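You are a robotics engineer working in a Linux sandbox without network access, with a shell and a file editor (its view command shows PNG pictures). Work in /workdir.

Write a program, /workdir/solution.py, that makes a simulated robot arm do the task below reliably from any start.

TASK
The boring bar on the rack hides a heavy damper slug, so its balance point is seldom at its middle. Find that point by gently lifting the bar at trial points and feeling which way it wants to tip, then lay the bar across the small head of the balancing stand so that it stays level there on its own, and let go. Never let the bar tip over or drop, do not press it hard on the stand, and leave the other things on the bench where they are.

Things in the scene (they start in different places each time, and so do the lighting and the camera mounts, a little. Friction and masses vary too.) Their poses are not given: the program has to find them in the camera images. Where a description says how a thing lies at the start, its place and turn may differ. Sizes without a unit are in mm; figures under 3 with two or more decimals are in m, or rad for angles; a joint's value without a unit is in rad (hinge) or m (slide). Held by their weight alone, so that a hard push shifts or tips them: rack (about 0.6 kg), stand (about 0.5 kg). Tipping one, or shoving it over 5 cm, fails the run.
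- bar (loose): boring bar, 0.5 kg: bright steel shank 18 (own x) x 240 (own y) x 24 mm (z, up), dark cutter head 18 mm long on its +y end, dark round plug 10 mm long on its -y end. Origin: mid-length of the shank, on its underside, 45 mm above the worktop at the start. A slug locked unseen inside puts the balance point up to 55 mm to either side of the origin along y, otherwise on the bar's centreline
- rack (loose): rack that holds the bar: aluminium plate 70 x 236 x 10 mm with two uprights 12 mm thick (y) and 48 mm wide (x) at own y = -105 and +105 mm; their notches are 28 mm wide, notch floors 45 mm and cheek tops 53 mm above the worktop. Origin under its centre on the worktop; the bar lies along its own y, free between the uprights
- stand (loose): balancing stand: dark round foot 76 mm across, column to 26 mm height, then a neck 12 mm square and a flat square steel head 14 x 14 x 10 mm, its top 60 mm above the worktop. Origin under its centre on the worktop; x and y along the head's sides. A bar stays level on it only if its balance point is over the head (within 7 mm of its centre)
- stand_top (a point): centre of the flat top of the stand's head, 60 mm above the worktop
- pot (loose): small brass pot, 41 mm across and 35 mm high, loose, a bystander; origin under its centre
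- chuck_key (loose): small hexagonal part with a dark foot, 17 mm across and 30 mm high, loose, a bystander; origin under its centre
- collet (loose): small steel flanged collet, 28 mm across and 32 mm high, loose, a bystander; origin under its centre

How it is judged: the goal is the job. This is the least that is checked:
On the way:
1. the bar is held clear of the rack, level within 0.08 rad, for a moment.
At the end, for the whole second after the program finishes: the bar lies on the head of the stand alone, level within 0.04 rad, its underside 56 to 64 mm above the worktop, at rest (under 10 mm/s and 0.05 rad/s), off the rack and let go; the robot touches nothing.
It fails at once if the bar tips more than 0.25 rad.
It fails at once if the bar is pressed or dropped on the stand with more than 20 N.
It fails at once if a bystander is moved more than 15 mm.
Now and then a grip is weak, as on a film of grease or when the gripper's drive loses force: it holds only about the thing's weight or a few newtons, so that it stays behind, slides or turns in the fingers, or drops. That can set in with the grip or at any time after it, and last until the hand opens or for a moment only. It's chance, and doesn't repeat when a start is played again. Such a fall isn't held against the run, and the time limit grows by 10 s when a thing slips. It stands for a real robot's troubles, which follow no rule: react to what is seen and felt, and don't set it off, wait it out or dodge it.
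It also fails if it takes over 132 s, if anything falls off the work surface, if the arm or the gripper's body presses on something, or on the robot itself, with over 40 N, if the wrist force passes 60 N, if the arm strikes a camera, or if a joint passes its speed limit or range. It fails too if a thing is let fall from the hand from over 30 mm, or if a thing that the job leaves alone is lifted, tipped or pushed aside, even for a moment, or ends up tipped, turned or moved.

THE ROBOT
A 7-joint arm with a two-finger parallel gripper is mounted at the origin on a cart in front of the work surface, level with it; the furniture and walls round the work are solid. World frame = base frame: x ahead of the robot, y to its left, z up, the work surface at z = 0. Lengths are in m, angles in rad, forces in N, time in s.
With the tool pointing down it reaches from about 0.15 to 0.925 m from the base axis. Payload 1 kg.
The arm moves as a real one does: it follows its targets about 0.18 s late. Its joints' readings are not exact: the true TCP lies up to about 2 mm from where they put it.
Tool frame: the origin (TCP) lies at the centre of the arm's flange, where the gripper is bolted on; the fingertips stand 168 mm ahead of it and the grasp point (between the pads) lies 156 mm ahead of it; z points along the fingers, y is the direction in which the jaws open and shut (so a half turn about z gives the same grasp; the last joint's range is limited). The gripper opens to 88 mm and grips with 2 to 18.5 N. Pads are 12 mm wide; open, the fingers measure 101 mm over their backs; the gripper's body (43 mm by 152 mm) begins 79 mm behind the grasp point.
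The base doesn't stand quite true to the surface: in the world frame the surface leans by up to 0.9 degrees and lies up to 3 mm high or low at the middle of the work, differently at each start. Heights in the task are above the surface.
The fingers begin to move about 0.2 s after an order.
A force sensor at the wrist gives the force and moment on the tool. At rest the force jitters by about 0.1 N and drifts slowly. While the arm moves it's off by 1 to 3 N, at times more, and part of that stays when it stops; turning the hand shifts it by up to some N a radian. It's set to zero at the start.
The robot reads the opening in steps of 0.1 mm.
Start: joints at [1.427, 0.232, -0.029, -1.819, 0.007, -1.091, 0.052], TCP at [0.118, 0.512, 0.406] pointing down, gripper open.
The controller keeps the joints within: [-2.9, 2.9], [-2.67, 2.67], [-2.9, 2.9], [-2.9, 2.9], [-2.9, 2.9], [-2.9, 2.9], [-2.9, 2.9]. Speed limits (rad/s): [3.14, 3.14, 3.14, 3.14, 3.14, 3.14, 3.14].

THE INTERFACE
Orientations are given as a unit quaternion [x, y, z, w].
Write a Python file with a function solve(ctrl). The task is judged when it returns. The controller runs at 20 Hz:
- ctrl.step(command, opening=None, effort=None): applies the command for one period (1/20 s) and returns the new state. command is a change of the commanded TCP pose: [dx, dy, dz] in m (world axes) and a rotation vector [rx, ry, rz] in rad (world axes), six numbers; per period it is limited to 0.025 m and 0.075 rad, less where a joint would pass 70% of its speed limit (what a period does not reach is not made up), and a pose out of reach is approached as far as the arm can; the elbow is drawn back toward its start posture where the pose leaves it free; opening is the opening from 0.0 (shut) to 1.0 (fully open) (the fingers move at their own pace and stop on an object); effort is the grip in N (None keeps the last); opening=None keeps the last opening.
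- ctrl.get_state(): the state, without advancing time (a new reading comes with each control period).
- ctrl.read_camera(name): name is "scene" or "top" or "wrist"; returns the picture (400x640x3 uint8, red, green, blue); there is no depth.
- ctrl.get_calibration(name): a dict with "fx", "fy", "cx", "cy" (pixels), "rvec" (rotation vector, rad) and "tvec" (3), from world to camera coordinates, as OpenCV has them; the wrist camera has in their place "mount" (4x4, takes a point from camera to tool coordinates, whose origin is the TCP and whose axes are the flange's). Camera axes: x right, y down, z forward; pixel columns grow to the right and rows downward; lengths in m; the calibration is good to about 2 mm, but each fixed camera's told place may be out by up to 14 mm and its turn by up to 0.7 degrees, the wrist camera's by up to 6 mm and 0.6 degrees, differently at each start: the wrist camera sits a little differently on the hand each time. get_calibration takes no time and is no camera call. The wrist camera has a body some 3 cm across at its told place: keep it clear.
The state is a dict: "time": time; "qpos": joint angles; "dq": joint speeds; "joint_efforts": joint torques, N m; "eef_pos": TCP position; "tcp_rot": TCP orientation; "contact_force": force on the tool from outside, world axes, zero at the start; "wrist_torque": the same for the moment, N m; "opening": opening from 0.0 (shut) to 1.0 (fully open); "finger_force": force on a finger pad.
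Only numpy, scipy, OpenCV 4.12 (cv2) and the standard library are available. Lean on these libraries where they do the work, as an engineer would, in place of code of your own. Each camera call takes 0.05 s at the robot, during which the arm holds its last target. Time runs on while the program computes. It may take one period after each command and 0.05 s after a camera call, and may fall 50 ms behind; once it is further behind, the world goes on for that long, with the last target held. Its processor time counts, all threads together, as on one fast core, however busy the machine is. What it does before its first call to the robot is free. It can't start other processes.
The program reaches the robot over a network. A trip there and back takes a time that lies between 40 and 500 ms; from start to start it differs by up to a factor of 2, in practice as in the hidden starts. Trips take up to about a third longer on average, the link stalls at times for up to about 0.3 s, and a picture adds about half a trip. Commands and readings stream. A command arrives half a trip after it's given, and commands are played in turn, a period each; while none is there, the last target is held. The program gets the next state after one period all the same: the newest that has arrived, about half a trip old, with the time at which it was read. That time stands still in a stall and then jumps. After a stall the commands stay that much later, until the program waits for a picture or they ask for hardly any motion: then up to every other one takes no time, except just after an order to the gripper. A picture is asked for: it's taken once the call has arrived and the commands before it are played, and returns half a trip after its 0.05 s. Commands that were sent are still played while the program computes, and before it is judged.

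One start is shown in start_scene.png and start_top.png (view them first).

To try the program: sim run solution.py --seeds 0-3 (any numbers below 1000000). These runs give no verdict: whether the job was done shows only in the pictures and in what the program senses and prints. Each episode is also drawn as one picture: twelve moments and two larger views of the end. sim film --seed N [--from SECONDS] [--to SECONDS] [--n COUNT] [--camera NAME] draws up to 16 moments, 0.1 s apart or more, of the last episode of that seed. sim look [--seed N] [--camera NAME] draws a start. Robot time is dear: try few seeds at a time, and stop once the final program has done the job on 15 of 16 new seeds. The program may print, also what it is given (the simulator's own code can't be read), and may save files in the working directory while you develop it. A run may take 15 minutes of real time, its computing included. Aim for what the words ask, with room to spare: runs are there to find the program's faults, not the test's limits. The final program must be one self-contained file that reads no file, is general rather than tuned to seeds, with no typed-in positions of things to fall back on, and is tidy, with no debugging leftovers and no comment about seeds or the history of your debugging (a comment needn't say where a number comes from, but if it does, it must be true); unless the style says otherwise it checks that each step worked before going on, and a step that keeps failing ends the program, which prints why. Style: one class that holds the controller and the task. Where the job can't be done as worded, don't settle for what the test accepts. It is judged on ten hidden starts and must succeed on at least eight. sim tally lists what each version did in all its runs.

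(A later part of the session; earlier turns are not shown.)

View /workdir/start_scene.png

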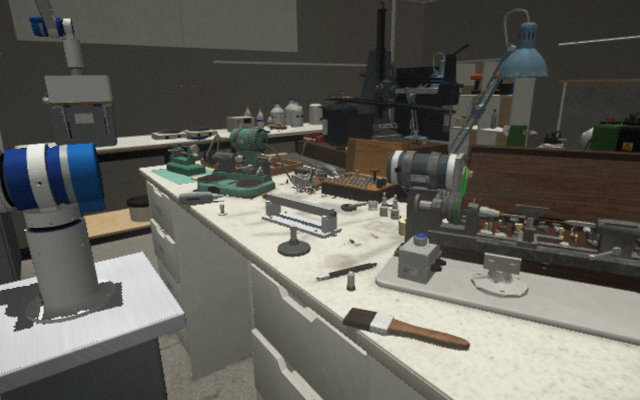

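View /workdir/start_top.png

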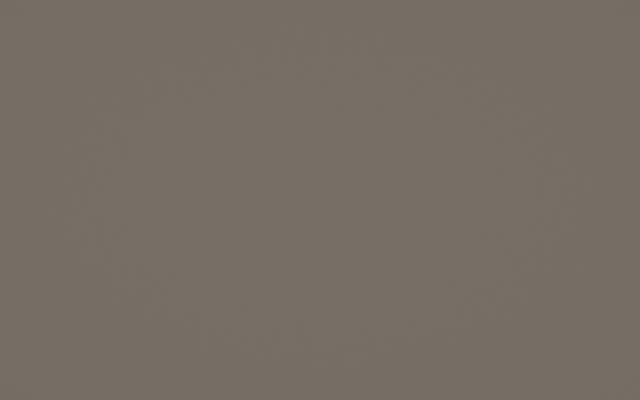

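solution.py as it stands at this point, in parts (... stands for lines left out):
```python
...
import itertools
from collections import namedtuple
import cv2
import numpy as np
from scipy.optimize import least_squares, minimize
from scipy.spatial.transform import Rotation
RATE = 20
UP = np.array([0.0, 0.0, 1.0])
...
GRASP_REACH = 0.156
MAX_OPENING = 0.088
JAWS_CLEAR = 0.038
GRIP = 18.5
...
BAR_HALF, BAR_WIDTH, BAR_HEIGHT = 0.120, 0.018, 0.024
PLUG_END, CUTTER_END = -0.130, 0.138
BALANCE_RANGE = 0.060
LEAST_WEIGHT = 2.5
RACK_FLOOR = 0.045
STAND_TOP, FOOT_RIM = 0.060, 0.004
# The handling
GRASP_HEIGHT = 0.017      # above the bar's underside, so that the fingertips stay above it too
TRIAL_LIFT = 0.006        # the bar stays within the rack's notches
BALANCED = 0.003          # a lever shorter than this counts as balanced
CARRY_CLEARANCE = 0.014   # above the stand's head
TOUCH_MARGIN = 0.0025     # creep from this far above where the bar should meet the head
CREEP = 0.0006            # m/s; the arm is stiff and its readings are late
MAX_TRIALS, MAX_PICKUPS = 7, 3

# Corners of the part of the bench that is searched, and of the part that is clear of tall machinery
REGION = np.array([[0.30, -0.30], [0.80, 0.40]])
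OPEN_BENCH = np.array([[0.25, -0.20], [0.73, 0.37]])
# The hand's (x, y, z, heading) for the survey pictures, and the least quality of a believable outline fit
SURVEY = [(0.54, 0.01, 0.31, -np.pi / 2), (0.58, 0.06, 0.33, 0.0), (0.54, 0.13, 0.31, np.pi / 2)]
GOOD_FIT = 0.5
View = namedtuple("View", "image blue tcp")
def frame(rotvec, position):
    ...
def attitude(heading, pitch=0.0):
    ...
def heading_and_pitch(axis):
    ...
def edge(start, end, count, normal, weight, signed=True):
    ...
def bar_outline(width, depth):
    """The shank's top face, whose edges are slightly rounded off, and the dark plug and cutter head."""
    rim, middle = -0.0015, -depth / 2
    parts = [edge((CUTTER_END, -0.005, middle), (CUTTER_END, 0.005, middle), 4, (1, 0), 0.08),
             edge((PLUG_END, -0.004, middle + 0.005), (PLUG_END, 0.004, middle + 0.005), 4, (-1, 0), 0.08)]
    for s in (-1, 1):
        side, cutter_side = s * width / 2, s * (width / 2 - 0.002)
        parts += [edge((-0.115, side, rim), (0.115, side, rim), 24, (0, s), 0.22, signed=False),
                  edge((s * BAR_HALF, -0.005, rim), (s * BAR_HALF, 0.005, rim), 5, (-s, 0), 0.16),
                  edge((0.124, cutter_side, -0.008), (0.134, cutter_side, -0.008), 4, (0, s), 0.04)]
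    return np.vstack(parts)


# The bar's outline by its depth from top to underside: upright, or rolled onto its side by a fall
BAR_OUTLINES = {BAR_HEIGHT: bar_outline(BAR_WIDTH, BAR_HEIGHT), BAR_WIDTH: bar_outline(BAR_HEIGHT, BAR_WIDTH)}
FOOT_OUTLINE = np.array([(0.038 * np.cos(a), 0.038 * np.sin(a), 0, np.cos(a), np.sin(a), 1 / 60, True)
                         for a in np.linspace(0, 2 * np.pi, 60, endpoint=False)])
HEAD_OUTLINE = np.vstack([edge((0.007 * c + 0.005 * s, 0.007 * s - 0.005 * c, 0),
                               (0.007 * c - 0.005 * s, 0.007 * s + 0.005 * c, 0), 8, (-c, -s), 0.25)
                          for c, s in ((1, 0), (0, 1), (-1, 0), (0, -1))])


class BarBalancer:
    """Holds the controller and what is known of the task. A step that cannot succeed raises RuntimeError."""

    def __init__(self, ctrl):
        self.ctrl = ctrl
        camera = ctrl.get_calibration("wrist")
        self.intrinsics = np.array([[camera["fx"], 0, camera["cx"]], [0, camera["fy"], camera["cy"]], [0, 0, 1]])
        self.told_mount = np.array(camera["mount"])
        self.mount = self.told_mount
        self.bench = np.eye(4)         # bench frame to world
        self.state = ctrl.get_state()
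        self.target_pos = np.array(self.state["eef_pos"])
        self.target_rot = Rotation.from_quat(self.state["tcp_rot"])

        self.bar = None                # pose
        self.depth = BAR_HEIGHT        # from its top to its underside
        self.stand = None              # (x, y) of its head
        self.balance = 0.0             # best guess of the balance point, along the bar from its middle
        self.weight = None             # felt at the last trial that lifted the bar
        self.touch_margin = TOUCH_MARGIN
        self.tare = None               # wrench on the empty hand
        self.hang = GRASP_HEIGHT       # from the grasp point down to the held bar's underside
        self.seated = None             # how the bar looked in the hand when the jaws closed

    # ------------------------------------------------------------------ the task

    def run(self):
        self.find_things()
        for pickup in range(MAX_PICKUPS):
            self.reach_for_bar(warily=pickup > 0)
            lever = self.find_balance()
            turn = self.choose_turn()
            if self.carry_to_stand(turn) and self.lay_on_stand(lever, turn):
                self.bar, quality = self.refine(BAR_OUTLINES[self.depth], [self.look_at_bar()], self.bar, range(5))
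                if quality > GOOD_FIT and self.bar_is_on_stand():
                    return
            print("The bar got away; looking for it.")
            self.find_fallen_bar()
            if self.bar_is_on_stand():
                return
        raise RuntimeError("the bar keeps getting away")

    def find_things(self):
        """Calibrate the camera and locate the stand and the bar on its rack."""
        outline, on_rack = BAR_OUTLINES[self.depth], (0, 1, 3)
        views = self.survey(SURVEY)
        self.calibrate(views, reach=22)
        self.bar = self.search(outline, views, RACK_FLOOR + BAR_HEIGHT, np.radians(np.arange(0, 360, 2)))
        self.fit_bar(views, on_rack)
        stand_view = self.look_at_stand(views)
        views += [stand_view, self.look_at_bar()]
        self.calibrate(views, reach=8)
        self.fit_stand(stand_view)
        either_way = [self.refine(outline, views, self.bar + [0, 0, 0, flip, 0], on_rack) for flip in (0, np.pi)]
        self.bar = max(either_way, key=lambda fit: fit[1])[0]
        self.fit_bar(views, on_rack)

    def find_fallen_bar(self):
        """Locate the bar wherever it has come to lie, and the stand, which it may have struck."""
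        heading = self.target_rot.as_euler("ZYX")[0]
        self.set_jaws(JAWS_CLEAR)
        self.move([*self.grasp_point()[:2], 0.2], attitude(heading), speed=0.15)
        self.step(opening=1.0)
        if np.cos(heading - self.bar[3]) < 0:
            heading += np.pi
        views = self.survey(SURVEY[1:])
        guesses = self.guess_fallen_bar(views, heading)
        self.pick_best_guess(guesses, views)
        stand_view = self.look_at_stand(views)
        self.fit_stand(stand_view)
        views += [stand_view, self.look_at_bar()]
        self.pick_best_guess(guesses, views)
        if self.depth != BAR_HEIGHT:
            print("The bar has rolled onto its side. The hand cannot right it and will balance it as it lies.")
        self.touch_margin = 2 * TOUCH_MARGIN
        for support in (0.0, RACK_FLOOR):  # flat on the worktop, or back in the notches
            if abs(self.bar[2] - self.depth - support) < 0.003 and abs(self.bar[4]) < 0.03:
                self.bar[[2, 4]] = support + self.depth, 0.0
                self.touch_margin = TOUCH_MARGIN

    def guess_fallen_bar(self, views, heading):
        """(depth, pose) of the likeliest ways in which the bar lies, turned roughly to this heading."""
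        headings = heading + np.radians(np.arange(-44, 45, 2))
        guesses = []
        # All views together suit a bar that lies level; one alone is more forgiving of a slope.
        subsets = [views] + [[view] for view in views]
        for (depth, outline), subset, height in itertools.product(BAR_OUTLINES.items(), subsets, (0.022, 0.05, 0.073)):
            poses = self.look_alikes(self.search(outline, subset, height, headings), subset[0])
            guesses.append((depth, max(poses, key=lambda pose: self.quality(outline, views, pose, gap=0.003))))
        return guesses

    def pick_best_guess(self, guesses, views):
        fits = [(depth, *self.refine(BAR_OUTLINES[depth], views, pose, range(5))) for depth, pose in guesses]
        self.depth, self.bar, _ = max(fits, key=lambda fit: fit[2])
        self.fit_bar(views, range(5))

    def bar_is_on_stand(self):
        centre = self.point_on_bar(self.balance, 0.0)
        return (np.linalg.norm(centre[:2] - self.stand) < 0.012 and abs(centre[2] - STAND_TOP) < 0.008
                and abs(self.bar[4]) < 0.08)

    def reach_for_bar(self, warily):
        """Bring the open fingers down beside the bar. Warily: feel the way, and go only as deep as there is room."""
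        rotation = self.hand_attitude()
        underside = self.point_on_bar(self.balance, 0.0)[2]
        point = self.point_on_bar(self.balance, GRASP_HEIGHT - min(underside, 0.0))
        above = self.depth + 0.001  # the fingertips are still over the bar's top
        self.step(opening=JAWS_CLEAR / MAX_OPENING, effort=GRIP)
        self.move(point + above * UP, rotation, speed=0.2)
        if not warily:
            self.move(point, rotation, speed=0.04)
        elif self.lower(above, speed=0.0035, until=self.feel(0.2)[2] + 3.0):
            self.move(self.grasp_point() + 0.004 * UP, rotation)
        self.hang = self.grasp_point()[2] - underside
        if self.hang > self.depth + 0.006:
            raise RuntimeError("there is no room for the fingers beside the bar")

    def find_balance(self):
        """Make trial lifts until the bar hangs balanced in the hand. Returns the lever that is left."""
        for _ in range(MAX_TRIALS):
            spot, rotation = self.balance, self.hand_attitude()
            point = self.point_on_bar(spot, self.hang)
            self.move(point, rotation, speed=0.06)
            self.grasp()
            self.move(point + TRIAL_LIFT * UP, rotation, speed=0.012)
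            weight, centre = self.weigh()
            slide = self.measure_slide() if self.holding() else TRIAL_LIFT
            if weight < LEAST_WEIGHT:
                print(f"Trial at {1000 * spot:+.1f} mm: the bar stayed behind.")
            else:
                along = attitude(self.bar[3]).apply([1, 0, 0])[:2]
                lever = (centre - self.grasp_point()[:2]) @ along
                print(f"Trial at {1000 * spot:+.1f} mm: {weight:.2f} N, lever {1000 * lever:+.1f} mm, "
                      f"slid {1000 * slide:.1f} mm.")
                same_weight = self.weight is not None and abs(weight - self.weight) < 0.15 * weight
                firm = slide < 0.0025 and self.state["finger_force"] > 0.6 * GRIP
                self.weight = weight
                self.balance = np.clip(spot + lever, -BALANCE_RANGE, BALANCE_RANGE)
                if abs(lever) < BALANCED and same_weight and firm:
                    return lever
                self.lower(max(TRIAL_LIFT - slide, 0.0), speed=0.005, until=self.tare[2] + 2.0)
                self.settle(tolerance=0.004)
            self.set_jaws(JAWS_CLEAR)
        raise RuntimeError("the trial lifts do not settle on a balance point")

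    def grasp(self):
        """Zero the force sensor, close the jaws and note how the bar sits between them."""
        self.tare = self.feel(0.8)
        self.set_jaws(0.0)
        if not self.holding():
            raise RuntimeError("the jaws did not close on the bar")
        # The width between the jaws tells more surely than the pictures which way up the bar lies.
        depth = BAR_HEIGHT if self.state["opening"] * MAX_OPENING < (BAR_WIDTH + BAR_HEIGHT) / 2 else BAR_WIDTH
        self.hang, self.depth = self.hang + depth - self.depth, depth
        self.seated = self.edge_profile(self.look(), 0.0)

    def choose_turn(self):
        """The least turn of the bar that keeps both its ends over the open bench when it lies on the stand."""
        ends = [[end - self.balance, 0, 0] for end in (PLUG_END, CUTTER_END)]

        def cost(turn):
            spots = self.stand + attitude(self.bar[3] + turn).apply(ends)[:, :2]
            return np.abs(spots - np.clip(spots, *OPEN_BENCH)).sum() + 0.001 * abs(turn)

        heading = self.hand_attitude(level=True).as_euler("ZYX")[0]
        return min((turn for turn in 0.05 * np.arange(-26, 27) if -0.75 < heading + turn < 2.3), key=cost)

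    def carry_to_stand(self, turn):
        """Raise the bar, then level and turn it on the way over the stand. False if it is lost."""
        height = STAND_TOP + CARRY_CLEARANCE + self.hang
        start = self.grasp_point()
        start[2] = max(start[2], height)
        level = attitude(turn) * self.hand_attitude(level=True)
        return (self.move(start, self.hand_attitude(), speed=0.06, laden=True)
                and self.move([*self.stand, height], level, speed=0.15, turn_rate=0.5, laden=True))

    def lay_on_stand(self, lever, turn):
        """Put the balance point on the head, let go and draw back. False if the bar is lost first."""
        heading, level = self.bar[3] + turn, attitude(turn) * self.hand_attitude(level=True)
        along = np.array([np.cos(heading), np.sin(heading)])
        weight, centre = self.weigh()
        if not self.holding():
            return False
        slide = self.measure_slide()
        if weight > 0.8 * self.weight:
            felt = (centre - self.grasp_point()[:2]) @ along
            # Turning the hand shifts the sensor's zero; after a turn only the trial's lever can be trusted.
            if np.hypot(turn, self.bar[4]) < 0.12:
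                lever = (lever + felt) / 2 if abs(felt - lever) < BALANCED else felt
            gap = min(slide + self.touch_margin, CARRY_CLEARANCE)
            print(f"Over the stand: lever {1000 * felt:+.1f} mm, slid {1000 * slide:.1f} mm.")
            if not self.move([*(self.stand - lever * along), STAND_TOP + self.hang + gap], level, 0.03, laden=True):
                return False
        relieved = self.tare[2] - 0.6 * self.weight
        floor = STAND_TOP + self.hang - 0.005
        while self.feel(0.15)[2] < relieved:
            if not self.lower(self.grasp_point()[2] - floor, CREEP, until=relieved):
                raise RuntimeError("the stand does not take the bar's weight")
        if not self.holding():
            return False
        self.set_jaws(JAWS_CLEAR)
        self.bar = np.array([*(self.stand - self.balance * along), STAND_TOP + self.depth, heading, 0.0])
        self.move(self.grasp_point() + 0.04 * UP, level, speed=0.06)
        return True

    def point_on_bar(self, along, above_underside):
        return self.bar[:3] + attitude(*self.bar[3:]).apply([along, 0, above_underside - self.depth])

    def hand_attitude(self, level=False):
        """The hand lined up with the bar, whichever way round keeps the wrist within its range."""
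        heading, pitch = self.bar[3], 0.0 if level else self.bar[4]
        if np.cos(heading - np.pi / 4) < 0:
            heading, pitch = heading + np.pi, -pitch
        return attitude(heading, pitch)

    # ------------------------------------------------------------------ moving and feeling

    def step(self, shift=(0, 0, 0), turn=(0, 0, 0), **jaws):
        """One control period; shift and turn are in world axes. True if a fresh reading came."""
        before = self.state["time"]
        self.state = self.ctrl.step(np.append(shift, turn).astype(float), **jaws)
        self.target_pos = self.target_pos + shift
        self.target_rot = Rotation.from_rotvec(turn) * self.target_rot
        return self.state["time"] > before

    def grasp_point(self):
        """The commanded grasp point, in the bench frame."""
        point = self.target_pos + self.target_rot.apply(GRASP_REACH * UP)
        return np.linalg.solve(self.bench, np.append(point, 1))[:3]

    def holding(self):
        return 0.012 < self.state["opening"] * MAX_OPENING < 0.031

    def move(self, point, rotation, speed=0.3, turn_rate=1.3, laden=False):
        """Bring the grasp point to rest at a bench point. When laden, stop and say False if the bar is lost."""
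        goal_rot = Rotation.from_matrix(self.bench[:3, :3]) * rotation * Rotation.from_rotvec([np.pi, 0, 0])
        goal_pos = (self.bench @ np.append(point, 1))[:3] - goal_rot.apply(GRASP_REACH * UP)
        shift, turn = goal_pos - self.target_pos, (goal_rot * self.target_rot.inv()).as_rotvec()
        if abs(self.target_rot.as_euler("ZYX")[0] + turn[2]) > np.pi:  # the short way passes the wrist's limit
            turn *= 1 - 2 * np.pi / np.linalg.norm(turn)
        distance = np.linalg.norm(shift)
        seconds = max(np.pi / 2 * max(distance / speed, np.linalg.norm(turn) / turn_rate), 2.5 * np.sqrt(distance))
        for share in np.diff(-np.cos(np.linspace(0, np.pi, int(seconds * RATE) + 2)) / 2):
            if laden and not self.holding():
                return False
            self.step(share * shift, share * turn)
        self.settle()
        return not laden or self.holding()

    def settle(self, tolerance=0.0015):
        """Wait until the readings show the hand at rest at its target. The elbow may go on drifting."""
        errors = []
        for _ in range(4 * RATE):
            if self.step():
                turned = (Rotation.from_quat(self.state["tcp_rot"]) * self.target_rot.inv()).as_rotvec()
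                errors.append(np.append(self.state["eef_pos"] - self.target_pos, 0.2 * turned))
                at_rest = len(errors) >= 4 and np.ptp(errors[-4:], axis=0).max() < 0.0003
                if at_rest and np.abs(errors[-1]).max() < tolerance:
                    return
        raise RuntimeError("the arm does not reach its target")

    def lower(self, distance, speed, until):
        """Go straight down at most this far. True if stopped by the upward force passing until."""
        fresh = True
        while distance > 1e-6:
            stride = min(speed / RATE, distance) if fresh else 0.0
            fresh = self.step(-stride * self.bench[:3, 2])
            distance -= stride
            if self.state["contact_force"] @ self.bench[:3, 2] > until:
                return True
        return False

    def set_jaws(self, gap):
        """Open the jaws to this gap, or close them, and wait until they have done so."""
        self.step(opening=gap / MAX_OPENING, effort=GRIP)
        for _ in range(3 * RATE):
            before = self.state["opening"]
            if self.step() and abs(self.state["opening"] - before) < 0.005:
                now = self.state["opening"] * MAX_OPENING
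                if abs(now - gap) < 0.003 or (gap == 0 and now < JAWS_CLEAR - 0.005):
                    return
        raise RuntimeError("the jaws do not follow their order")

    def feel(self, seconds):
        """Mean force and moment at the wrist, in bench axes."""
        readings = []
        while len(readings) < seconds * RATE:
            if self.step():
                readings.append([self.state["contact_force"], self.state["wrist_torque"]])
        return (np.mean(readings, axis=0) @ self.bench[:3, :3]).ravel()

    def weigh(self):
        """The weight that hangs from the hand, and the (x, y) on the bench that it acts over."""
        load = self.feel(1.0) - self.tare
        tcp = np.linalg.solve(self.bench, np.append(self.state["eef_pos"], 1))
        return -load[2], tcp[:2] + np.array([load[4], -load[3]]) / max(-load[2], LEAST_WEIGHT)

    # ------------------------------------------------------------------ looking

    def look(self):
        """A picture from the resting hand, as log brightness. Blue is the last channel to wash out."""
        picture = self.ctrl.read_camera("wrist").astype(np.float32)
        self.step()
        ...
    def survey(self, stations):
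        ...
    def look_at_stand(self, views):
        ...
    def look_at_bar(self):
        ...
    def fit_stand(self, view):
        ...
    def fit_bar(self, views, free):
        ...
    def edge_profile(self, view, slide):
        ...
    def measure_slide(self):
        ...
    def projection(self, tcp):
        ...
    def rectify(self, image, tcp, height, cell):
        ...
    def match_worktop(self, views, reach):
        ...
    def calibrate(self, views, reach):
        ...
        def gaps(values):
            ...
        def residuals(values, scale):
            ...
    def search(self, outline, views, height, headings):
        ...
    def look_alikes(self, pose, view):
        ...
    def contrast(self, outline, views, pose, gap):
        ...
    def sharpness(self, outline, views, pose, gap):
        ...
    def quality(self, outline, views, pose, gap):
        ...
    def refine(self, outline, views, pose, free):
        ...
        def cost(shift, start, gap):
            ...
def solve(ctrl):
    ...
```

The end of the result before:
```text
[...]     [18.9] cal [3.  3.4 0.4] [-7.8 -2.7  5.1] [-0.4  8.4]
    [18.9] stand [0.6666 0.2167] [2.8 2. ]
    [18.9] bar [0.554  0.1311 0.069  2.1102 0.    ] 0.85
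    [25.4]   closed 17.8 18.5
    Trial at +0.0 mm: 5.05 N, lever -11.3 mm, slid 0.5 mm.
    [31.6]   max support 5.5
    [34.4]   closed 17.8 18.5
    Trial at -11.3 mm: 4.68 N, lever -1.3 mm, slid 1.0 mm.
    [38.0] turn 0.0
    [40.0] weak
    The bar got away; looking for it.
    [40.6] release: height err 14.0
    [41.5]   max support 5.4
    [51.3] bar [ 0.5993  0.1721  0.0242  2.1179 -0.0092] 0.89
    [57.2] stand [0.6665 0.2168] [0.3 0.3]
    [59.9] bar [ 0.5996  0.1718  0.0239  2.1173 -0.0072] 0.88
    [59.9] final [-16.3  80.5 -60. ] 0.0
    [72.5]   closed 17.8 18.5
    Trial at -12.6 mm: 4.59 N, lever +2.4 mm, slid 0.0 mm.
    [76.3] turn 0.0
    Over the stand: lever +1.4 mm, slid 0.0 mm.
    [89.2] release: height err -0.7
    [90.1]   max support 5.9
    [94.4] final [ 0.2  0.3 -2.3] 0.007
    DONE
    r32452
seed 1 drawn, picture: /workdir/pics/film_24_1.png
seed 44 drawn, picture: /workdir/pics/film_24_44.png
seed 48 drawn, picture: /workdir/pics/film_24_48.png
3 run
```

```bash
cd /workdir; python3 -c "
import pickle,numpy as np,cv2
from scipy.spatial.transform import Rotation as R
np.set_printoptions(precision=3,suppress=True,linewidth=200)
D=pickle.load(open('d/r90603.pkl','rb'))
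P=[p for p in D['pics'] if 70<p[2]['time']<116];print([p[2]['time'] for p in P])
I=[p[1][:,100:500,::-1] for p in P];I+=[I[0]*0]*(8-len(I))
cv2.imwrite('m.png',np.vstack([np.hstack(I[:4]),np.hstack(I[4:8])]))
L=D['log']
for i in range(0,len(L),6):
  l=L[i]
  if 70<l['time']<76 or 88<l['time']<102 or 109<l['time']<112: print(round(l['time'],2),l['eef_pos'],R.from_quat(l['tcp_rot']).as_euler('ZYX')[1].round(3),np.mean([m['contact_force'] for m in L[i:i+6]],0),np.mean([m['wrist_torque'] for m in L[i:i+6]],0),round(l['opening']*88,1))"
```

View /workdir/m.png

```text
[]
Traceback (most recent call last):
  File "<string>", line 7, in <module>
    I=[p[1][:,100:500,::-1] for p in P];I+=[I[0]*0]*(8-len(I))
                                            ~^^^
IndexError: list index out of range
```

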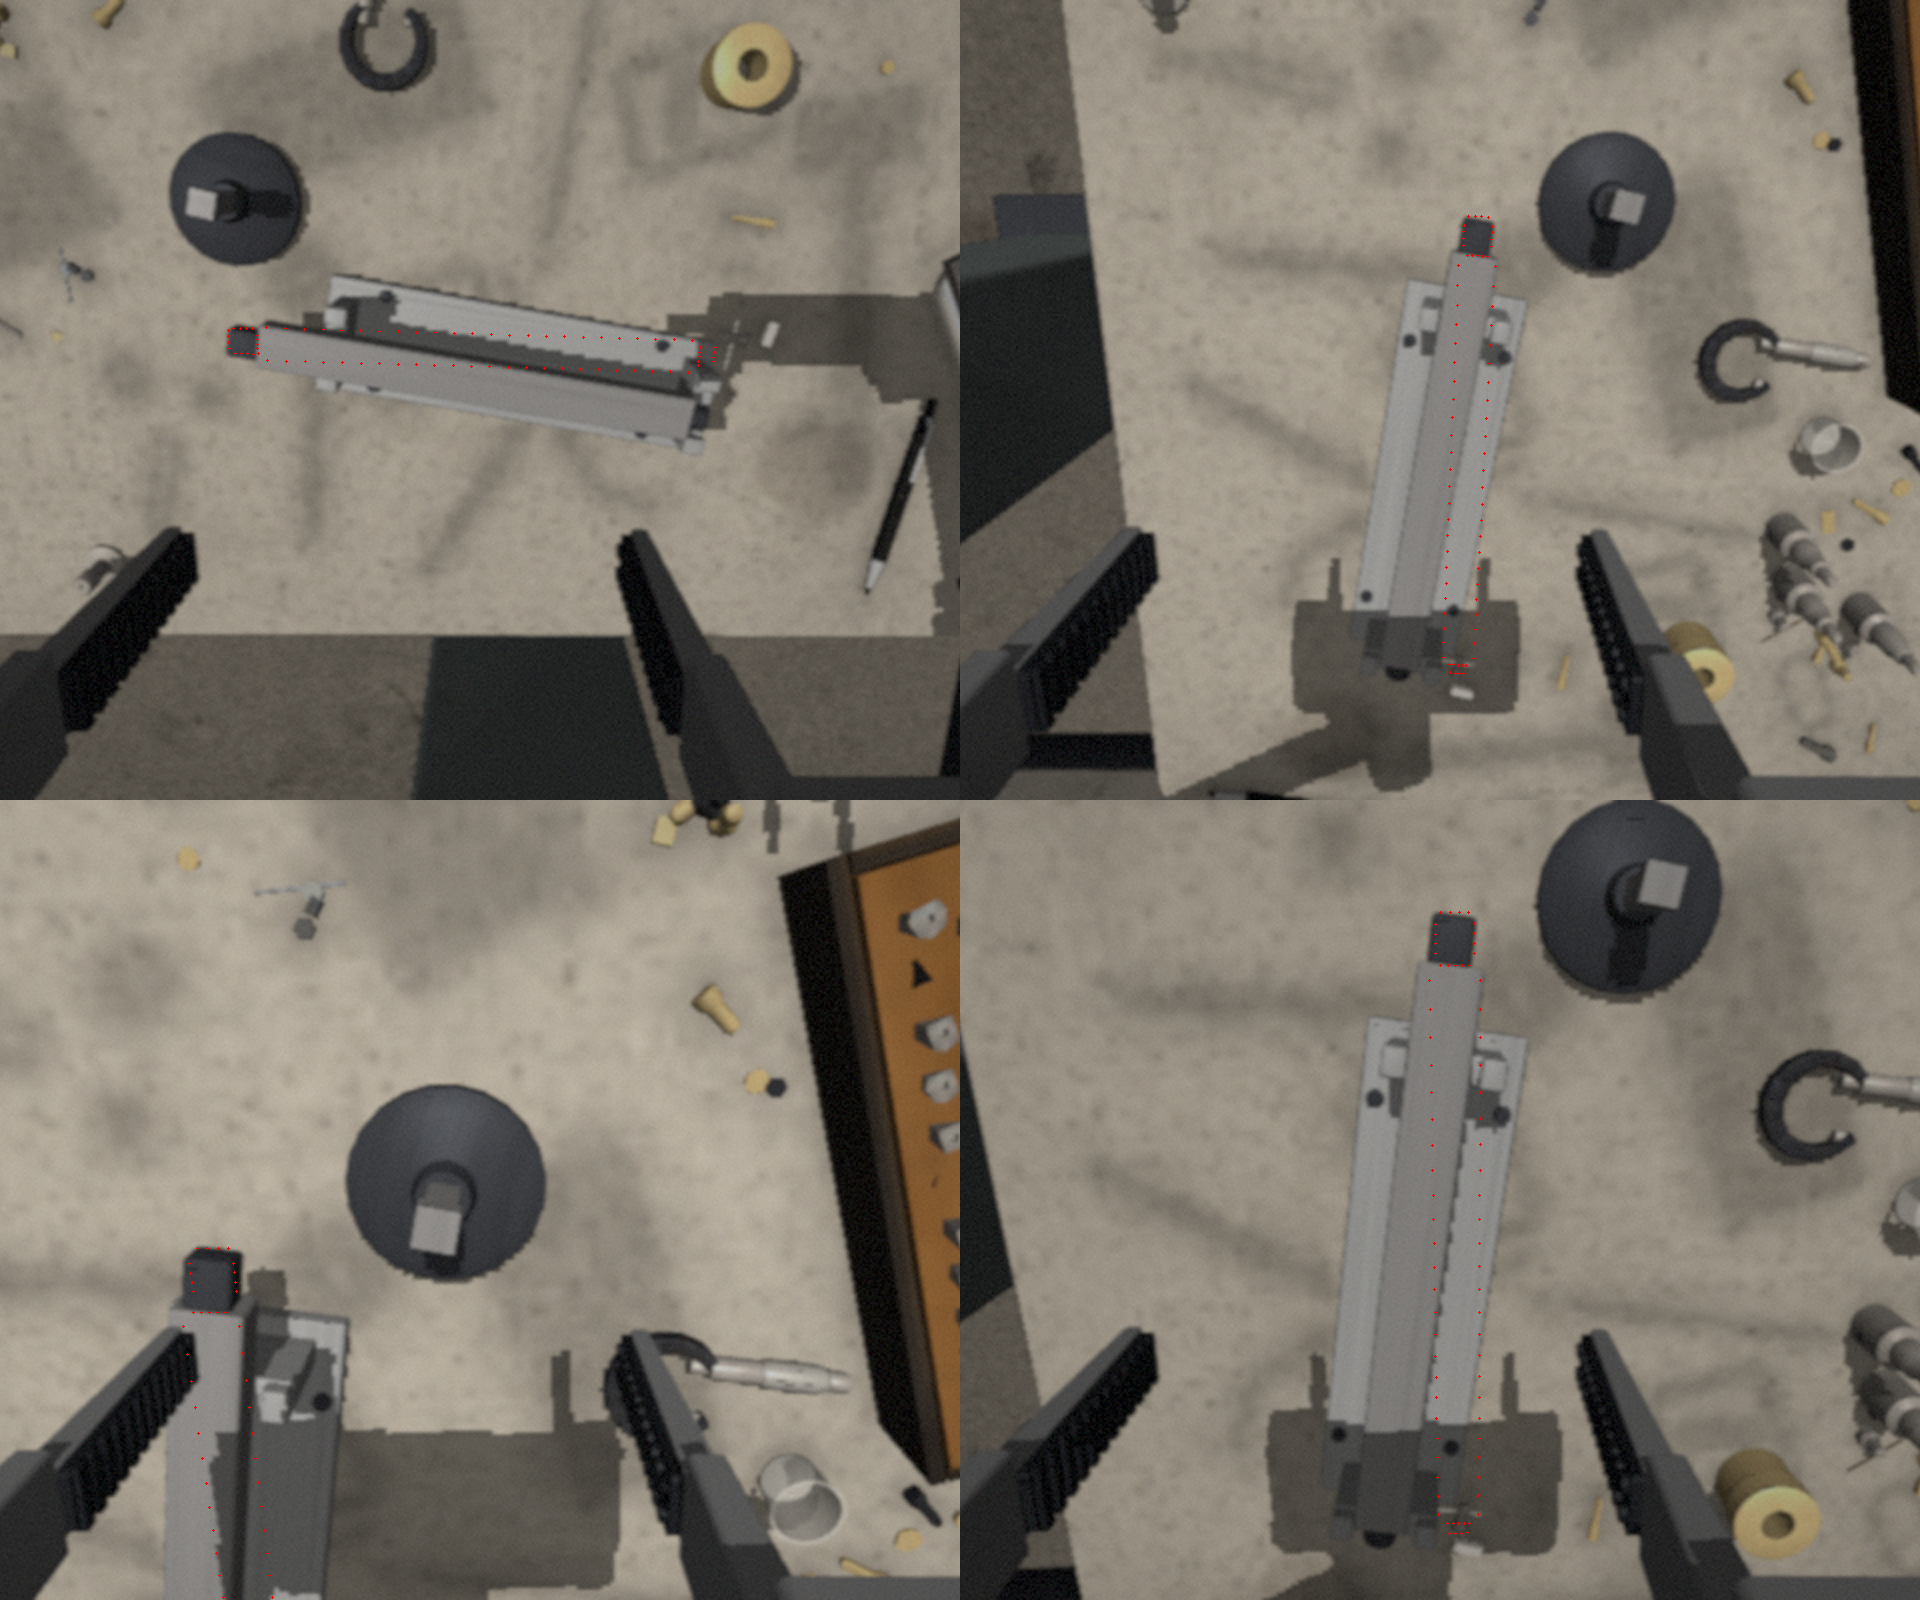

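```bash
cd /workdir; python3 - <<'E'
s=open('solution.py').read()
def rep(a,b,n=1):
    global s
    assert s.count(a)==n,(a,s.count(a))
    s=s.replace(a,b)
rep('''        for pickup in range(MAX_PICKUPS):
            self.reach_for_bar(warily=pickup > 0)
            lever = self.find_balance()
''','''        for pickup in range(MAX_PICKUPS):
            lever = self.pick_up_again() if pickup else self.find_balance()
''')
a=s.index('    def find_balance(');b=s.index('    def grasp(self)')
s=s[:a]+'''    def find_balance(self):
        """Make trial lifts until the bar hangs balanced in the hand. Returns the lever that is left."""
        self.reach_for_bar(warily=False)
        for _ in range(MAX_TRIALS):
            weight, lever, slide = self.trial_lift()
            confirmed = abs(lever) < BALANCED and self.grip_is_sound(weight, slide)
            if weight > LEAST_WEIGHT:
                self.weight = weight
                self.balance = np.clip(self.balance + lever, -BALANCE_RANGE, BALANCE_RANGE)
            if confirmed:
                return lever
            self.set_down(weight, slide)
        raise RuntimeError("the trial lifts do not settle on a balance point")

    def pick_up_again(self):
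        """Take a fallen bar at its known balance point, so with no lever left.

        Levers felt here would mislead, as the bar may slope or rub on the rack. It is weighed again
        over the stand, against the zero of the level hand.
        """
        level_tare = self.feel(0.8)
        self.reach_for_bar(warily=True)
        for _ in range(MAX_REGRIPS):
            weight, _, slide = self.trial_lift()
            if self.grip_is_sound(weight, slide):
                self.tare = level_tare
                return 0.0
            self.set_down(weight, slide)
        raise RuntimeError("the fallen bar will not come up")

    def trial_lift(self):
        """Lift the bar a little at the supposed balance point. Returns weight, lever and slide."""
        point, rotation = self.point_on_bar(self.balance, self.hang), self.hand_attitude()
        self.move(point, rotation, speed=0.06)
        self.grasp()
        self.move(point + TRIAL_LIFT * UP, rotation, speed=0.012)
        weight, lever = self.weigh(self.bar[3])
        slide = self.measure_slide() if self.holding() else CARRY_CLEARANCE
        print(f"Lift at {1000 * self.balance:+.1f} mm: {weight:.2f} N, lever {1000 * lever:+.1f} mm, "
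              f"slid {1000 * slide:.1f} mm.")
        return weight, lever, slide

    def grip_is_sound(self, weight, slide):
        """The hand bears the same weight as before, the bar rose with it, and the jaws press as told."""
        return (self.weight is not None and abs(weight - self.weight) < 0.15 * self.weight
                and slide < 0.0025 and self.state["finger_force"] > 0.6 * GRIP)

    def set_down(self, weight, slide):
        """End a trial lift: lower the bar, unless it stayed behind, and open the jaws."""
        if weight > LEAST_WEIGHT:
            self.lower(TRIAL_LIFT - slide, speed=0.005, until=self.tare[2] + 2.0)
            self.settle(tolerance=0.004)
        self.set_jaws(JAWS_CLEAR)

'''+s[b:]
rep("MAX_TRIALS, MAX_PICKUPS = 7, 3","MAX_TRIALS, MAX_REGRIPS, MAX_PICKUPS = 7, 3, 3")
rep("start[2] = max(start[2], height)","start[2] = max(start[2], height + (CUTTER_END + abs(self.balance)) * abs(self.bar[4]))")
rep('''        weight, centre = self.weigh()
        if not''','''        weight, felt = self.weigh(heading)
        if not''')
rep('''            felt = (centre - self.grasp_point()[:2]) @ along
''','')
rep("if np.hypot(turn, self.bar[4]) < 0.12:","if abs(turn) < 0.12:")
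rep("after a turn only the trial's lever can be trusted","after a turn only the earlier lever can be trusted")
a=s.index('    def weigh(self)');b=s.index('    # ------------------------------------------------------------------ looking')
s=s[:a]+'''    def weigh(self, heading):
        """The weight that hangs from the hand, and its lever from the grasp point toward this heading."""
        load = self.feel(1.0) - self.tare
        weight = -load[2]
        tcp = np.linalg.solve(self.bench, np.append(self.state["eef_pos"], 1))
        centre = tcp[:2] + np.array([load[4], -load[3]]) / max(weight, LEAST_WEIGHT)
        return weight, (centre - self.grasp_point()[:2]) @ [np.cos(heading), np.sin(heading)]

'''+s[b:]
open('solution.py','w').write(s)
E
(cat solution.py; echo DIST=0.05; cat hook2.py) > droptest.py; sim run droptest.py --seeds 44,1; sed -n 1,330p solution.py
```

```text
seed 44: ran (104.26 s, 5.13 s of it while the program computed)
  peaks (forces smoothed over 0.04 s; joint_speed as a share of its limit): {'wrist_N': 5.15, 'joint_speed': 0.37}
  printed:
    [11.9] bar [ 0.4438 -0.0584  0.069   1.4189  0.    ] 0.92
    [17.9] cal [ 3.7 -0.9  2.7] [ 9.5 -4.6  5.4] [-7.9 12.8]
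    [17.9] stand [0.5336 0.1974] [1.9 1. ]
    [17.9] bar [ 0.442  -0.0579  0.069   1.4109  0.    ] 0.87
    [24.2]   closed 17.8 18.5
    Lift at +0.0 mm: 4.71 N, lever +41.0 mm, slid 0.0 mm.
    [30.0]   max support 4.9
    [33.2]   closed 17.8 18.5
    Lift at +41.0 mm: 5.06 N, lever +4.5 mm, slid 0.0 mm.
    [39.1]   max support 5.3
    [41.5]   closed 17.8 18.5
    Lift at +45.5 mm: 4.95 N, lever -0.6 mm, slid 0.0 mm.
    [44.9] turn 0.0
    [47.0] weak
    The bar got away; looking for it.
    [47.4] release: height err 14.0
    [48.2]   max support 5.5
    [57.0] bar [ 0.4465 -0.0353  0.0502  1.4402 -0.1741] 0.96
    [62.7] stand [0.5335 0.1974] [0.8 0.1]
    [65.4] bar [ 0.4466 -0.0352  0.0495  1.4409 -0.1766] 0.91
    The bar has rolled onto its side. The hand cannot right it and will balance it as it lies.
    [65.4] final [-194.5   56.1  -20.3] -0.177
    [76.2]   closed 23.6 18.5
    Lift at +44.9 mm: 4.88 N, lever +5.9 mm, slid 0.5 mm.
    [79.7] turn 0.0
    Over the stand: lever +0.5 mm, slid 0.0 mm.
    [98.0] release: height err -1.1
    [98.8]   max support 6.4
    [102.7] final [-0.8 -0.4 -1.5] 0.009
    DONE
    r90603
seed 1: ran (100.43 s, 5.51 s of it while the program computed)
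  peaks (forces smoothed over 0.04 s; joint_speed as a share of its limit): {'wrist_N': 4.95, 'joint_speed': 0.37}
  printed:
    [12.7] bar [ 0.6345 -0.0508  0.069   1.7101  0.    ] 0.79
    [19.5] cal [ 3.5 -3.3  1.4] [ 2.9 -0.9  8.4] [11.8  1.7]
    [19.5] stand [0.5372 0.1181] [0.9 0.3]
    [19.5] bar [ 0.6344 -0.0517  0.069   1.7029  0.    ] 0.81
    [25.8]   closed 17.8 18.5
    Lift at +0.0 mm: 4.90 N, lever +32.1 mm, slid 0.5 mm.
    [32.6]   max support 5.2
    [36.0]   closed 17.8 18.5
    Lift at +32.1 mm: 4.91 N, lever +1.3 mm, slid 0.5 mm.
    [40.2] turn 0.0
    [42.3] weak
    The bar got away; looking for it.
    [42.9] release: height err 14.0
    [44.0]   max support 5.7
    [53.6] bar [ 0.5982 -0.0292  0.03    1.8663 -0.0047] 0.81
    [60.0] stand [0.5371 0.1182] [ 0.4 -0.2]
    [62.7] bar [ 0.5981 -0.0294  0.0297  1.8636 -0.0037] 0.82
    The bar has rolled onto its side. The hand cannot right it and will balance it as it lies.
    [62.7] final [-125.6  -15.8  -48.2] -0.004
    [74.2]   closed 23.6 18.5
    Lift at +33.3 mm: 5.16 N, lever -6.8 mm, slid 0.0 mm.
    [78.3] turn 0.0
    Over the stand: lever -1.2 mm, slid 0.0 mm.
    [93.3] release: height err 0.9
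    [94.2]   max support 6.8
    [98.7] final [-0.2 -0.  -1.9] 0.011
    DONE
    r90222
seed 1 drawn, picture: /workdir/pics/film_26_1.png
seed 44 drawn, picture: /workdir/pics/film_26_44.png
2 run
"""Find the balance point of a boring bar by feel and lay the bar on the balancing stand.

1. Survey the bench with the wrist camera. The worktop's texture calibrates the camera's mount
   and the bench frame (z = 0 is the worktop, z is straight up), in which everything is planned.
2. Lift the bar a few millimetres at trial points. The moment at the wrist, over the weight,
   says how far away the balance point is; go on until a trial confirms the one before it.
3. Carry the bar over the stand, lower it until the stand takes its weight, let go and look.
   A bar that slips out of the fingers is found again and picked up from where it lies.

A pose is (x, y, z, heading, pitch) in the bench frame. The bar's pose is that of the middle of
its top face, with x toward the cutter head.
"""
import itertools
from collections import namedtuple

import cv2
import numpy as np
from scipy.optimize import least_squares, minimize
from scipy.spatial.transform import Rotation

RATE = 20
UP = np.array([0.0, 0.0, 1.0])

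# The hand
GRASP_REACH = 0.156
MAX_OPENING = 0.088
JAWS_CLEAR = 0.038
GRIP = 18.5

# The things
BAR_HALF, BAR_WIDTH, BAR_HEIGHT = 0.120, 0.018, 0.024
PLUG_END, CUTTER_END = -0.130, 0.138
BALANCE_RANGE = 0.060
LEAST_WEIGHT = 2.5
RACK_FLOOR = 0.045
STAND_TOP, FOOT_RIM = 0.060, 0.004

# The handling
GRASP_HEIGHT = 0.017      # above the bar's underside, so that the fingertips stay above it too
TRIAL_LIFT = 0.006        # the bar stays within the rack's notches
BALANCED = 0.003          # a lever shorter than this counts as balanced
CARRY_CLEARANCE = 0.014   # above the stand's head
TOUCH_MARGIN = 0.0025     # creep from this far above where the bar should meet the head
CREEP = 0.0006            # m/s; the arm is stiff and its readings are late
MAX_TRIALS, MAX_REGRIPS, MAX_PICKUPS = 7, 3, 3

# Corners of the part of the bench that is searched, and of the part that is clear of tall machinery
REGION = np.array([[0.30, -0.30], [0.80, 0.40]])
OPEN_BENCH = np.array([[0.25, -0.20], [0.73, 0.37]])
# The hand's (x, y, z, heading) for the survey pictures, and the least quality of a believable outline fit
SURVEY = [(0.54, 0.01, 0.31, -np.pi / 2), (0.58, 0.06, 0.33, 0.0), (0.54, 0.13, 0.31, np.pi / 2)]
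GOOD_FIT = 0.5

View = namedtuple("View", "image blue tcp")


def frame(rotvec, position):
    """4x4 transform from a rotation vector and a translation."""
    matrix = np.eye(4)
    matrix[:3, :3] = Rotation.from_rotvec(rotvec).as_matrix()
    matrix[:3, 3] = position
    return matrix


def attitude(heading, pitch=0.0):
    """Rotation of a thing whose x axis has this heading and dips by this pitch."""
    return Rotation.from_euler("ZY", [heading, pitch])


def heading_and_pitch(axis):
    return np.arctan2(axis[1], axis[0]), np.arctan2(-axis[2], np.hypot(axis[0], axis[1]))


def edge(start, end, count, normal, weight, signed=True):
    """Outline points as rows (x, y, z, nx, ny, weight, signed); a signed normal points to the bright side."""
    return np.hstack([np.linspace(start, end, count), np.tile([*normal, weight / count, signed], (count, 1))])


def bar_outline(width, depth):
    """The shank's top face, whose edges are slightly rounded off, and the dark plug and cutter head."""
    rim, middle = -0.0015, -depth / 2
    parts = [edge((CUTTER_END, -0.005, middle), (CUTTER_END, 0.005, middle), 4, (1, 0), 0.08),
             edge((PLUG_END, -0.004, middle + 0.005), (PLUG_END, 0.004, middle + 0.005), 4, (-1, 0), 0.08)]
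    for s in (-1, 1):
        side, cutter_side = s * width / 2, s * (width / 2 - 0.002)
        parts += [edge((-0.115, side, rim), (0.115, side, rim), 24, (0, s), 0.22, signed=False),
                  edge((s * BAR_HALF, -0.005, rim), (s * BAR_HALF, 0.005, rim), 5, (-s, 0), 0.16),
                  edge((0.124, cutter_side, -0.008), (0.134, cutter_side, -0.008), 4, (0, s), 0.04)]
    return np.vstack(parts)


# The bar's outline by its depth from top to underside: upright, or rolled onto its side by a fall
BAR_OUTLINES = {BAR_HEIGHT: bar_outline(BAR_WIDTH, BAR_HEIGHT), BAR_WIDTH: bar_outline(BAR_HEIGHT, BAR_WIDTH)}
FOOT_OUTLINE = np.array([(0.038 * np.cos(a), 0.038 * np.sin(a), 0, np.cos(a), np.sin(a), 1 / 60, True)
                         for a in np.linspace(0, 2 * np.pi, 60, endpoint=False)])
HEAD_OUTLINE = np.vstack([edge((0.007 * c + 0.005 * s, 0.007 * s - 0.005 * c, 0),
                               (0.007 * c - 0.005 * s, 0.007 * s + 0.005 * c, 0), 8, (-c, -s), 0.25)
                          for c, s in ((1, 0), (0, 1), (-1, 0), (0, -1))])


class BarBalancer:
    """Holds the controller and what is known of the task. A step that cannot succeed raises RuntimeError."""

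    def __init__(self, ctrl):
        self.ctrl = ctrl
        camera = ctrl.get_calibration("wrist")
        self.intrinsics = np.array([[camera["fx"], 0, camera["cx"]], [0, camera["fy"], camera["cy"]], [0, 0, 1]])
        self.told_mount = np.array(camera["mount"])
        self.mount = self.told_mount
        self.bench = np.eye(4)         # bench frame to world
        self.state = ctrl.get_state()
        self.target_pos = np.array(self.state["eef_pos"])
        self.target_rot = Rotation.from_quat(self.state["tcp_rot"])

        self.bar = None                # pose
        self.depth = BAR_HEIGHT        # from its top to its underside
        self.stand = None              # (x, y) of its head
        self.balance = 0.0             # best guess of the balance point, along the bar from its middle
        self.weight = None             # felt at the last trial that lifted the bar
        self.touch_margin = TOUCH_MARGIN
        self.tare = None               # wrench on the empty hand
        self.hang = GRASP_HEIGHT       # from the grasp point down to the held bar's underside
        self.seated = None             # how the bar looked in the hand when the jaws closed

    # ------------------------------------------------------------------ the task

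    def run(self):
        self.find_things()
        for pickup in range(MAX_PICKUPS):
            lever = self.pick_up_again() if pickup else self.find_balance()
            turn = self.choose_turn()
            if self.carry_to_stand(turn) and self.lay_on_stand(lever, turn):
                self.bar, quality = self.refine(BAR_OUTLINES[self.depth], [self.look_at_bar()], self.bar, range(5))
                if quality > GOOD_FIT and self.bar_is_on_stand():
                    return
            print("The bar got away; looking for it.")
            self.find_fallen_bar()
            if self.bar_is_on_stand():
                return
        raise RuntimeError("the bar keeps getting away")

    def find_things(self):
        """Calibrate the camera and locate the stand and the bar on its rack."""
        outline, on_rack = BAR_OUTLINES[self.depth], (0, 1, 3)
        views = self.survey(SURVEY)
        self.calibrate(views, reach=22)
        self.bar = self.search(outline, views, RACK_FLOOR + BAR_HEIGHT, np.radians(np.arange(0, 360, 2)))
        self.fit_bar(views, on_rack)
        stand_view = self.look_at_stand(views)
        views += [stand_view, self.look_at_bar()]
        self.calibrate(views, reach=8)
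        self.fit_stand(stand_view)
        either_way = [self.refine(outline, views, self.bar + [0, 0, 0, flip, 0], on_rack) for flip in (0, np.pi)]
        self.bar = max(either_way, key=lambda fit: fit[1])[0]
        self.fit_bar(views, on_rack)

    def find_fallen_bar(self):
        """Locate the bar wherever it has come to lie, and the stand, which it may have struck."""
        heading = self.target_rot.as_euler("ZYX")[0]
        self.set_jaws(JAWS_CLEAR)
        self.move([*self.grasp_point()[:2], 0.2], attitude(heading), speed=0.15)
        self.step(opening=1.0)
        if np.cos(heading - self.bar[3]) < 0:
            heading += np.pi
        views = self.survey(SURVEY[1:])
        guesses = self.guess_fallen_bar(views, heading)
        self.pick_best_guess(guesses, views)
        stand_view = self.look_at_stand(views)
        self.fit_stand(stand_view)
        views += [stand_view, self.look_at_bar()]
        self.pick_best_guess(guesses, views)
        if self.depth != BAR_HEIGHT:
            print("The bar has rolled onto its side. The hand cannot right it and will balance it as it lies.")
        self.touch_margin = 2 * TOUCH_MARGIN
        for support in (0.0, RACK_FLOOR):  # flat on the worktop, or back in the notches
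            if abs(self.bar[2] - self.depth - support) < 0.003 and abs(self.bar[4]) < 0.03:
                self.bar[[2, 4]] = support + self.depth, 0.0
                self.touch_margin = TOUCH_MARGIN

    def guess_fallen_bar(self, views, heading):
        """(depth, pose) of the likeliest ways in which the bar lies, turned roughly to this heading."""
        headings = heading + np.radians(np.arange(-44, 45, 2))
        guesses = []
        # All views together suit a bar that lies level; one alone is more forgiving of a slope.
        subsets = [views] + [[view] for view in views]
        for (depth, outline), subset, height in itertools.product(BAR_OUTLINES.items(), subsets, (0.022, 0.05, 0.073)):
            poses = self.look_alikes(self.search(outline, subset, height, headings), subset[0])
            guesses.append((depth, max(poses, key=lambda pose: self.quality(outline, views, pose, gap=0.003))))
        return guesses

    def pick_best_guess(self, guesses, views):
        fits = [(depth, *self.refine(BAR_OUTLINES[depth], views, pose, range(5))) for depth, pose in guesses]
        self.depth, self.bar, _ = max(fits, key=lambda fit: fit[2])
        self.fit_bar(views, range(5))

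    def bar_is_on_stand(self):
        centre = self.point_on_bar(self.balance, 0.0)
        return (np.linalg.norm(centre[:2] - self.stand) < 0.012 and abs(centre[2] - STAND_TOP) < 0.008
                and abs(self.bar[4]) < 0.08)

    def reach_for_bar(self, warily):
        """Bring the open fingers down beside the bar. Warily: feel the way, and go only as deep as there is room."""
        rotation = self.hand_attitude()
        underside = self.point_on_bar(self.balance, 0.0)[2]
        point = self.point_on_bar(self.balance, GRASP_HEIGHT - min(underside, 0.0))
        above = self.depth + 0.001  # the fingertips are still over the bar's top
        self.step(opening=JAWS_CLEAR / MAX_OPENING, effort=GRIP)
        self.move(point + above * UP, rotation, speed=0.2)
        if not warily:
            self.move(point, rotation, speed=0.04)
        elif self.lower(above, speed=0.0035, until=self.feel(0.2)[2] + 3.0):
            self.move(self.grasp_point() + 0.004 * UP, rotation)
        self.hang = self.grasp_point()[2] - underside
        if self.hang > self.depth + 0.006:
            raise RuntimeError("there is no room for the fingers beside the bar")

    def find_balance(self):
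        """Make trial lifts until the bar hangs balanced in the hand. Returns the lever that is left."""
        self.reach_for_bar(warily=False)
        for _ in range(MAX_TRIALS):
            weight, lever, slide = self.trial_lift()
            confirmed = abs(lever) < BALANCED and self.grip_is_sound(weight, slide)
            if weight > LEAST_WEIGHT:
                self.weight = weight
                self.balance = np.clip(self.balance + lever, -BALANCE_RANGE, BALANCE_RANGE)
            if confirmed:
                return lever
            self.set_down(weight, slide)
        raise RuntimeError("the trial lifts do not settle on a balance point")

    def pick_up_again(self):
        """Take a fallen bar at its known balance point, so with no lever left.

        Levers felt here would mislead, as the bar may slope or rub on the rack. It is weighed again
        over the stand, against the zero of the level hand.
        """
        level_tare = self.feel(0.8)
        self.reach_for_bar(warily=True)
        for _ in range(MAX_REGRIPS):
            weight, _, slide = self.trial_lift()
            if self.grip_is_sound(weight, slide):
                self.tare = level_tare
                return 0.0
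            self.set_down(weight, slide)
        raise RuntimeError("the fallen bar will not come up")

    def trial_lift(self):
        """Lift the bar a little at the supposed balance point. Returns weight, lever and slide."""
        point, rotation = self.point_on_bar(self.balance, self.hang), self.hand_attitude()
        self.move(point, rotation, speed=0.06)
        self.grasp()
        self.move(point + TRIAL_LIFT * UP, rotation, speed=0.012)
        weight, lever = self.weigh(self.bar[3])
        slide = self.measure_slide() if self.holding() else CARRY_CLEARANCE
        print(f"Lift at {1000 * self.balance:+.1f} mm: {weight:.2f} N, lever {1000 * lever:+.1f} mm, "
              f"slid {1000 * slide:.1f} mm.")
        return weight, lever, slide

    def grip_is_sound(self, weight, slide):
        """The hand bears the same weight as before, the bar rose with it, and the jaws press as told."""
        return (self.weight is not None and abs(weight - self.weight) < 0.15 * self.weight
                and slide < 0.0025 and self.state["finger_force"] > 0.6 * GRIP)

    def set_down(self, weight, slide):
        """End a trial lift: lower the bar, unless it stayed behind, and open the jaws."""
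        if weight > LEAST_WEIGHT:
            self.lower(TRIAL_LIFT - slide, speed=0.005, until=self.tare[2] + 2.0)
            self.settle(tolerance=0.004)
        self.set_jaws(JAWS_CLEAR)

    def grasp(self):
        """Zero the force sensor, close the jaws and note how the bar sits between them."""
        self.tare = self.feel(0.8)
        self.set_jaws(0.0)
        if not self.holding():
            raise RuntimeError("the jaws did not close on the bar")
        # The width between the jaws tells more surely than the pictures which way up the bar lies.
        depth = BAR_HEIGHT if self.state["opening"] * MAX_OPENING < (BAR_WIDTH + BAR_HEIGHT) / 2 else BAR_WIDTH
        self.hang, self.depth = self.hang + depth - self.depth, depth
        self.seated = self.edge_profile(self.look(), 0.0)

    def choose_turn(self):
        """The least turn of the bar that keeps both its ends over the open bench when it lies on the stand."""
        ends = [[end - self.balance, 0, 0] for end in (PLUG_END, CUTTER_END)]

        def cost(turn):
            spots = self.stand + attitude(self.bar[3] + turn).apply(ends)[:, :2]
            return np.abs(spots - np.clip(spots, *OPEN_BENCH)).sum() + 0.001 * abs(turn)

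        heading = self.hand_attitude(level=True).as_euler("ZYX")[0]
        return min((turn for turn in 0.05 * np.arange(-26, 27) if -0.75 < heading + turn < 2.3), key=cost)

    def carry_to_stand(self, turn):
        """Raise the bar, then level and turn it on the way over the stand. False if it is lost."""
        height = STAND_TOP + CARRY_CLEARANCE + self.hang
        start = self.grasp_point()
        start[2] = max(start[2], height + (CUTTER_END + abs(self.balance)) * abs(self.bar[4]))
        level = attitude(turn) * self.hand_attitude(level=True)
        return (self.move(start, self.hand_attitude(), speed=0.06, laden=True)
                and self.move([*self.stand, height], level, speed=0.15, turn_rate=0.5, laden=True))

    def lay_on_stand(self, lever, turn):
        """Put the balance point on the head, let go and draw back. False if the bar is lost first."""
        heading, level = self.bar[3] + turn, attitude(turn) * self.hand_attitude(level=True)
        along = np.array([np.cos(heading), np.sin(heading)])
        weight, felt = self.weigh(heading)
        if not self.holding():
            return False
        slide = self.measure_slide()
        if weight > 0.8 * self.weight:
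            # Turning the hand shifts the sensor's zero; after a turn only the earlier lever can be trusted.
            if abs(turn) < 0.12:
                lever = (lever + felt) / 2 if abs(felt - lever) < BALANCED else felt
            gap = min(slide + self.touch_margin, CARRY_CLEARANCE)
            print(f"Over the stand: lever {1000 * felt:+.1f} mm, slid {1000 * slide:.1f} mm.")
            if not self.move([*(self.stand - lever * along), STAND_TOP + self.hang + gap], level, 0.03, laden=True):
                return False
        relieved = self.tare[2] - 0.6 * self.weight
        floor = STAND_TOP + self.hang - 0.005
        while self.feel(0.15)[2] < relieved:
            if not self.lower(self.grasp_point()[2] - floor, CREEP, until=relieved):
                raise RuntimeError("the stand does not take the bar's weight")
        if not self.holding():
            return False
        self.set_jaws(JAWS_CLEAR)
        self.bar = np.array([*(self.stand - self.balance * along), STAND_TOP + self.depth, heading, 0.0])
        self.move(self.grasp_point() + 0.04 * UP, level, speed=0.06)
        return True

    def point_on_bar(self, along, above_underside):
```

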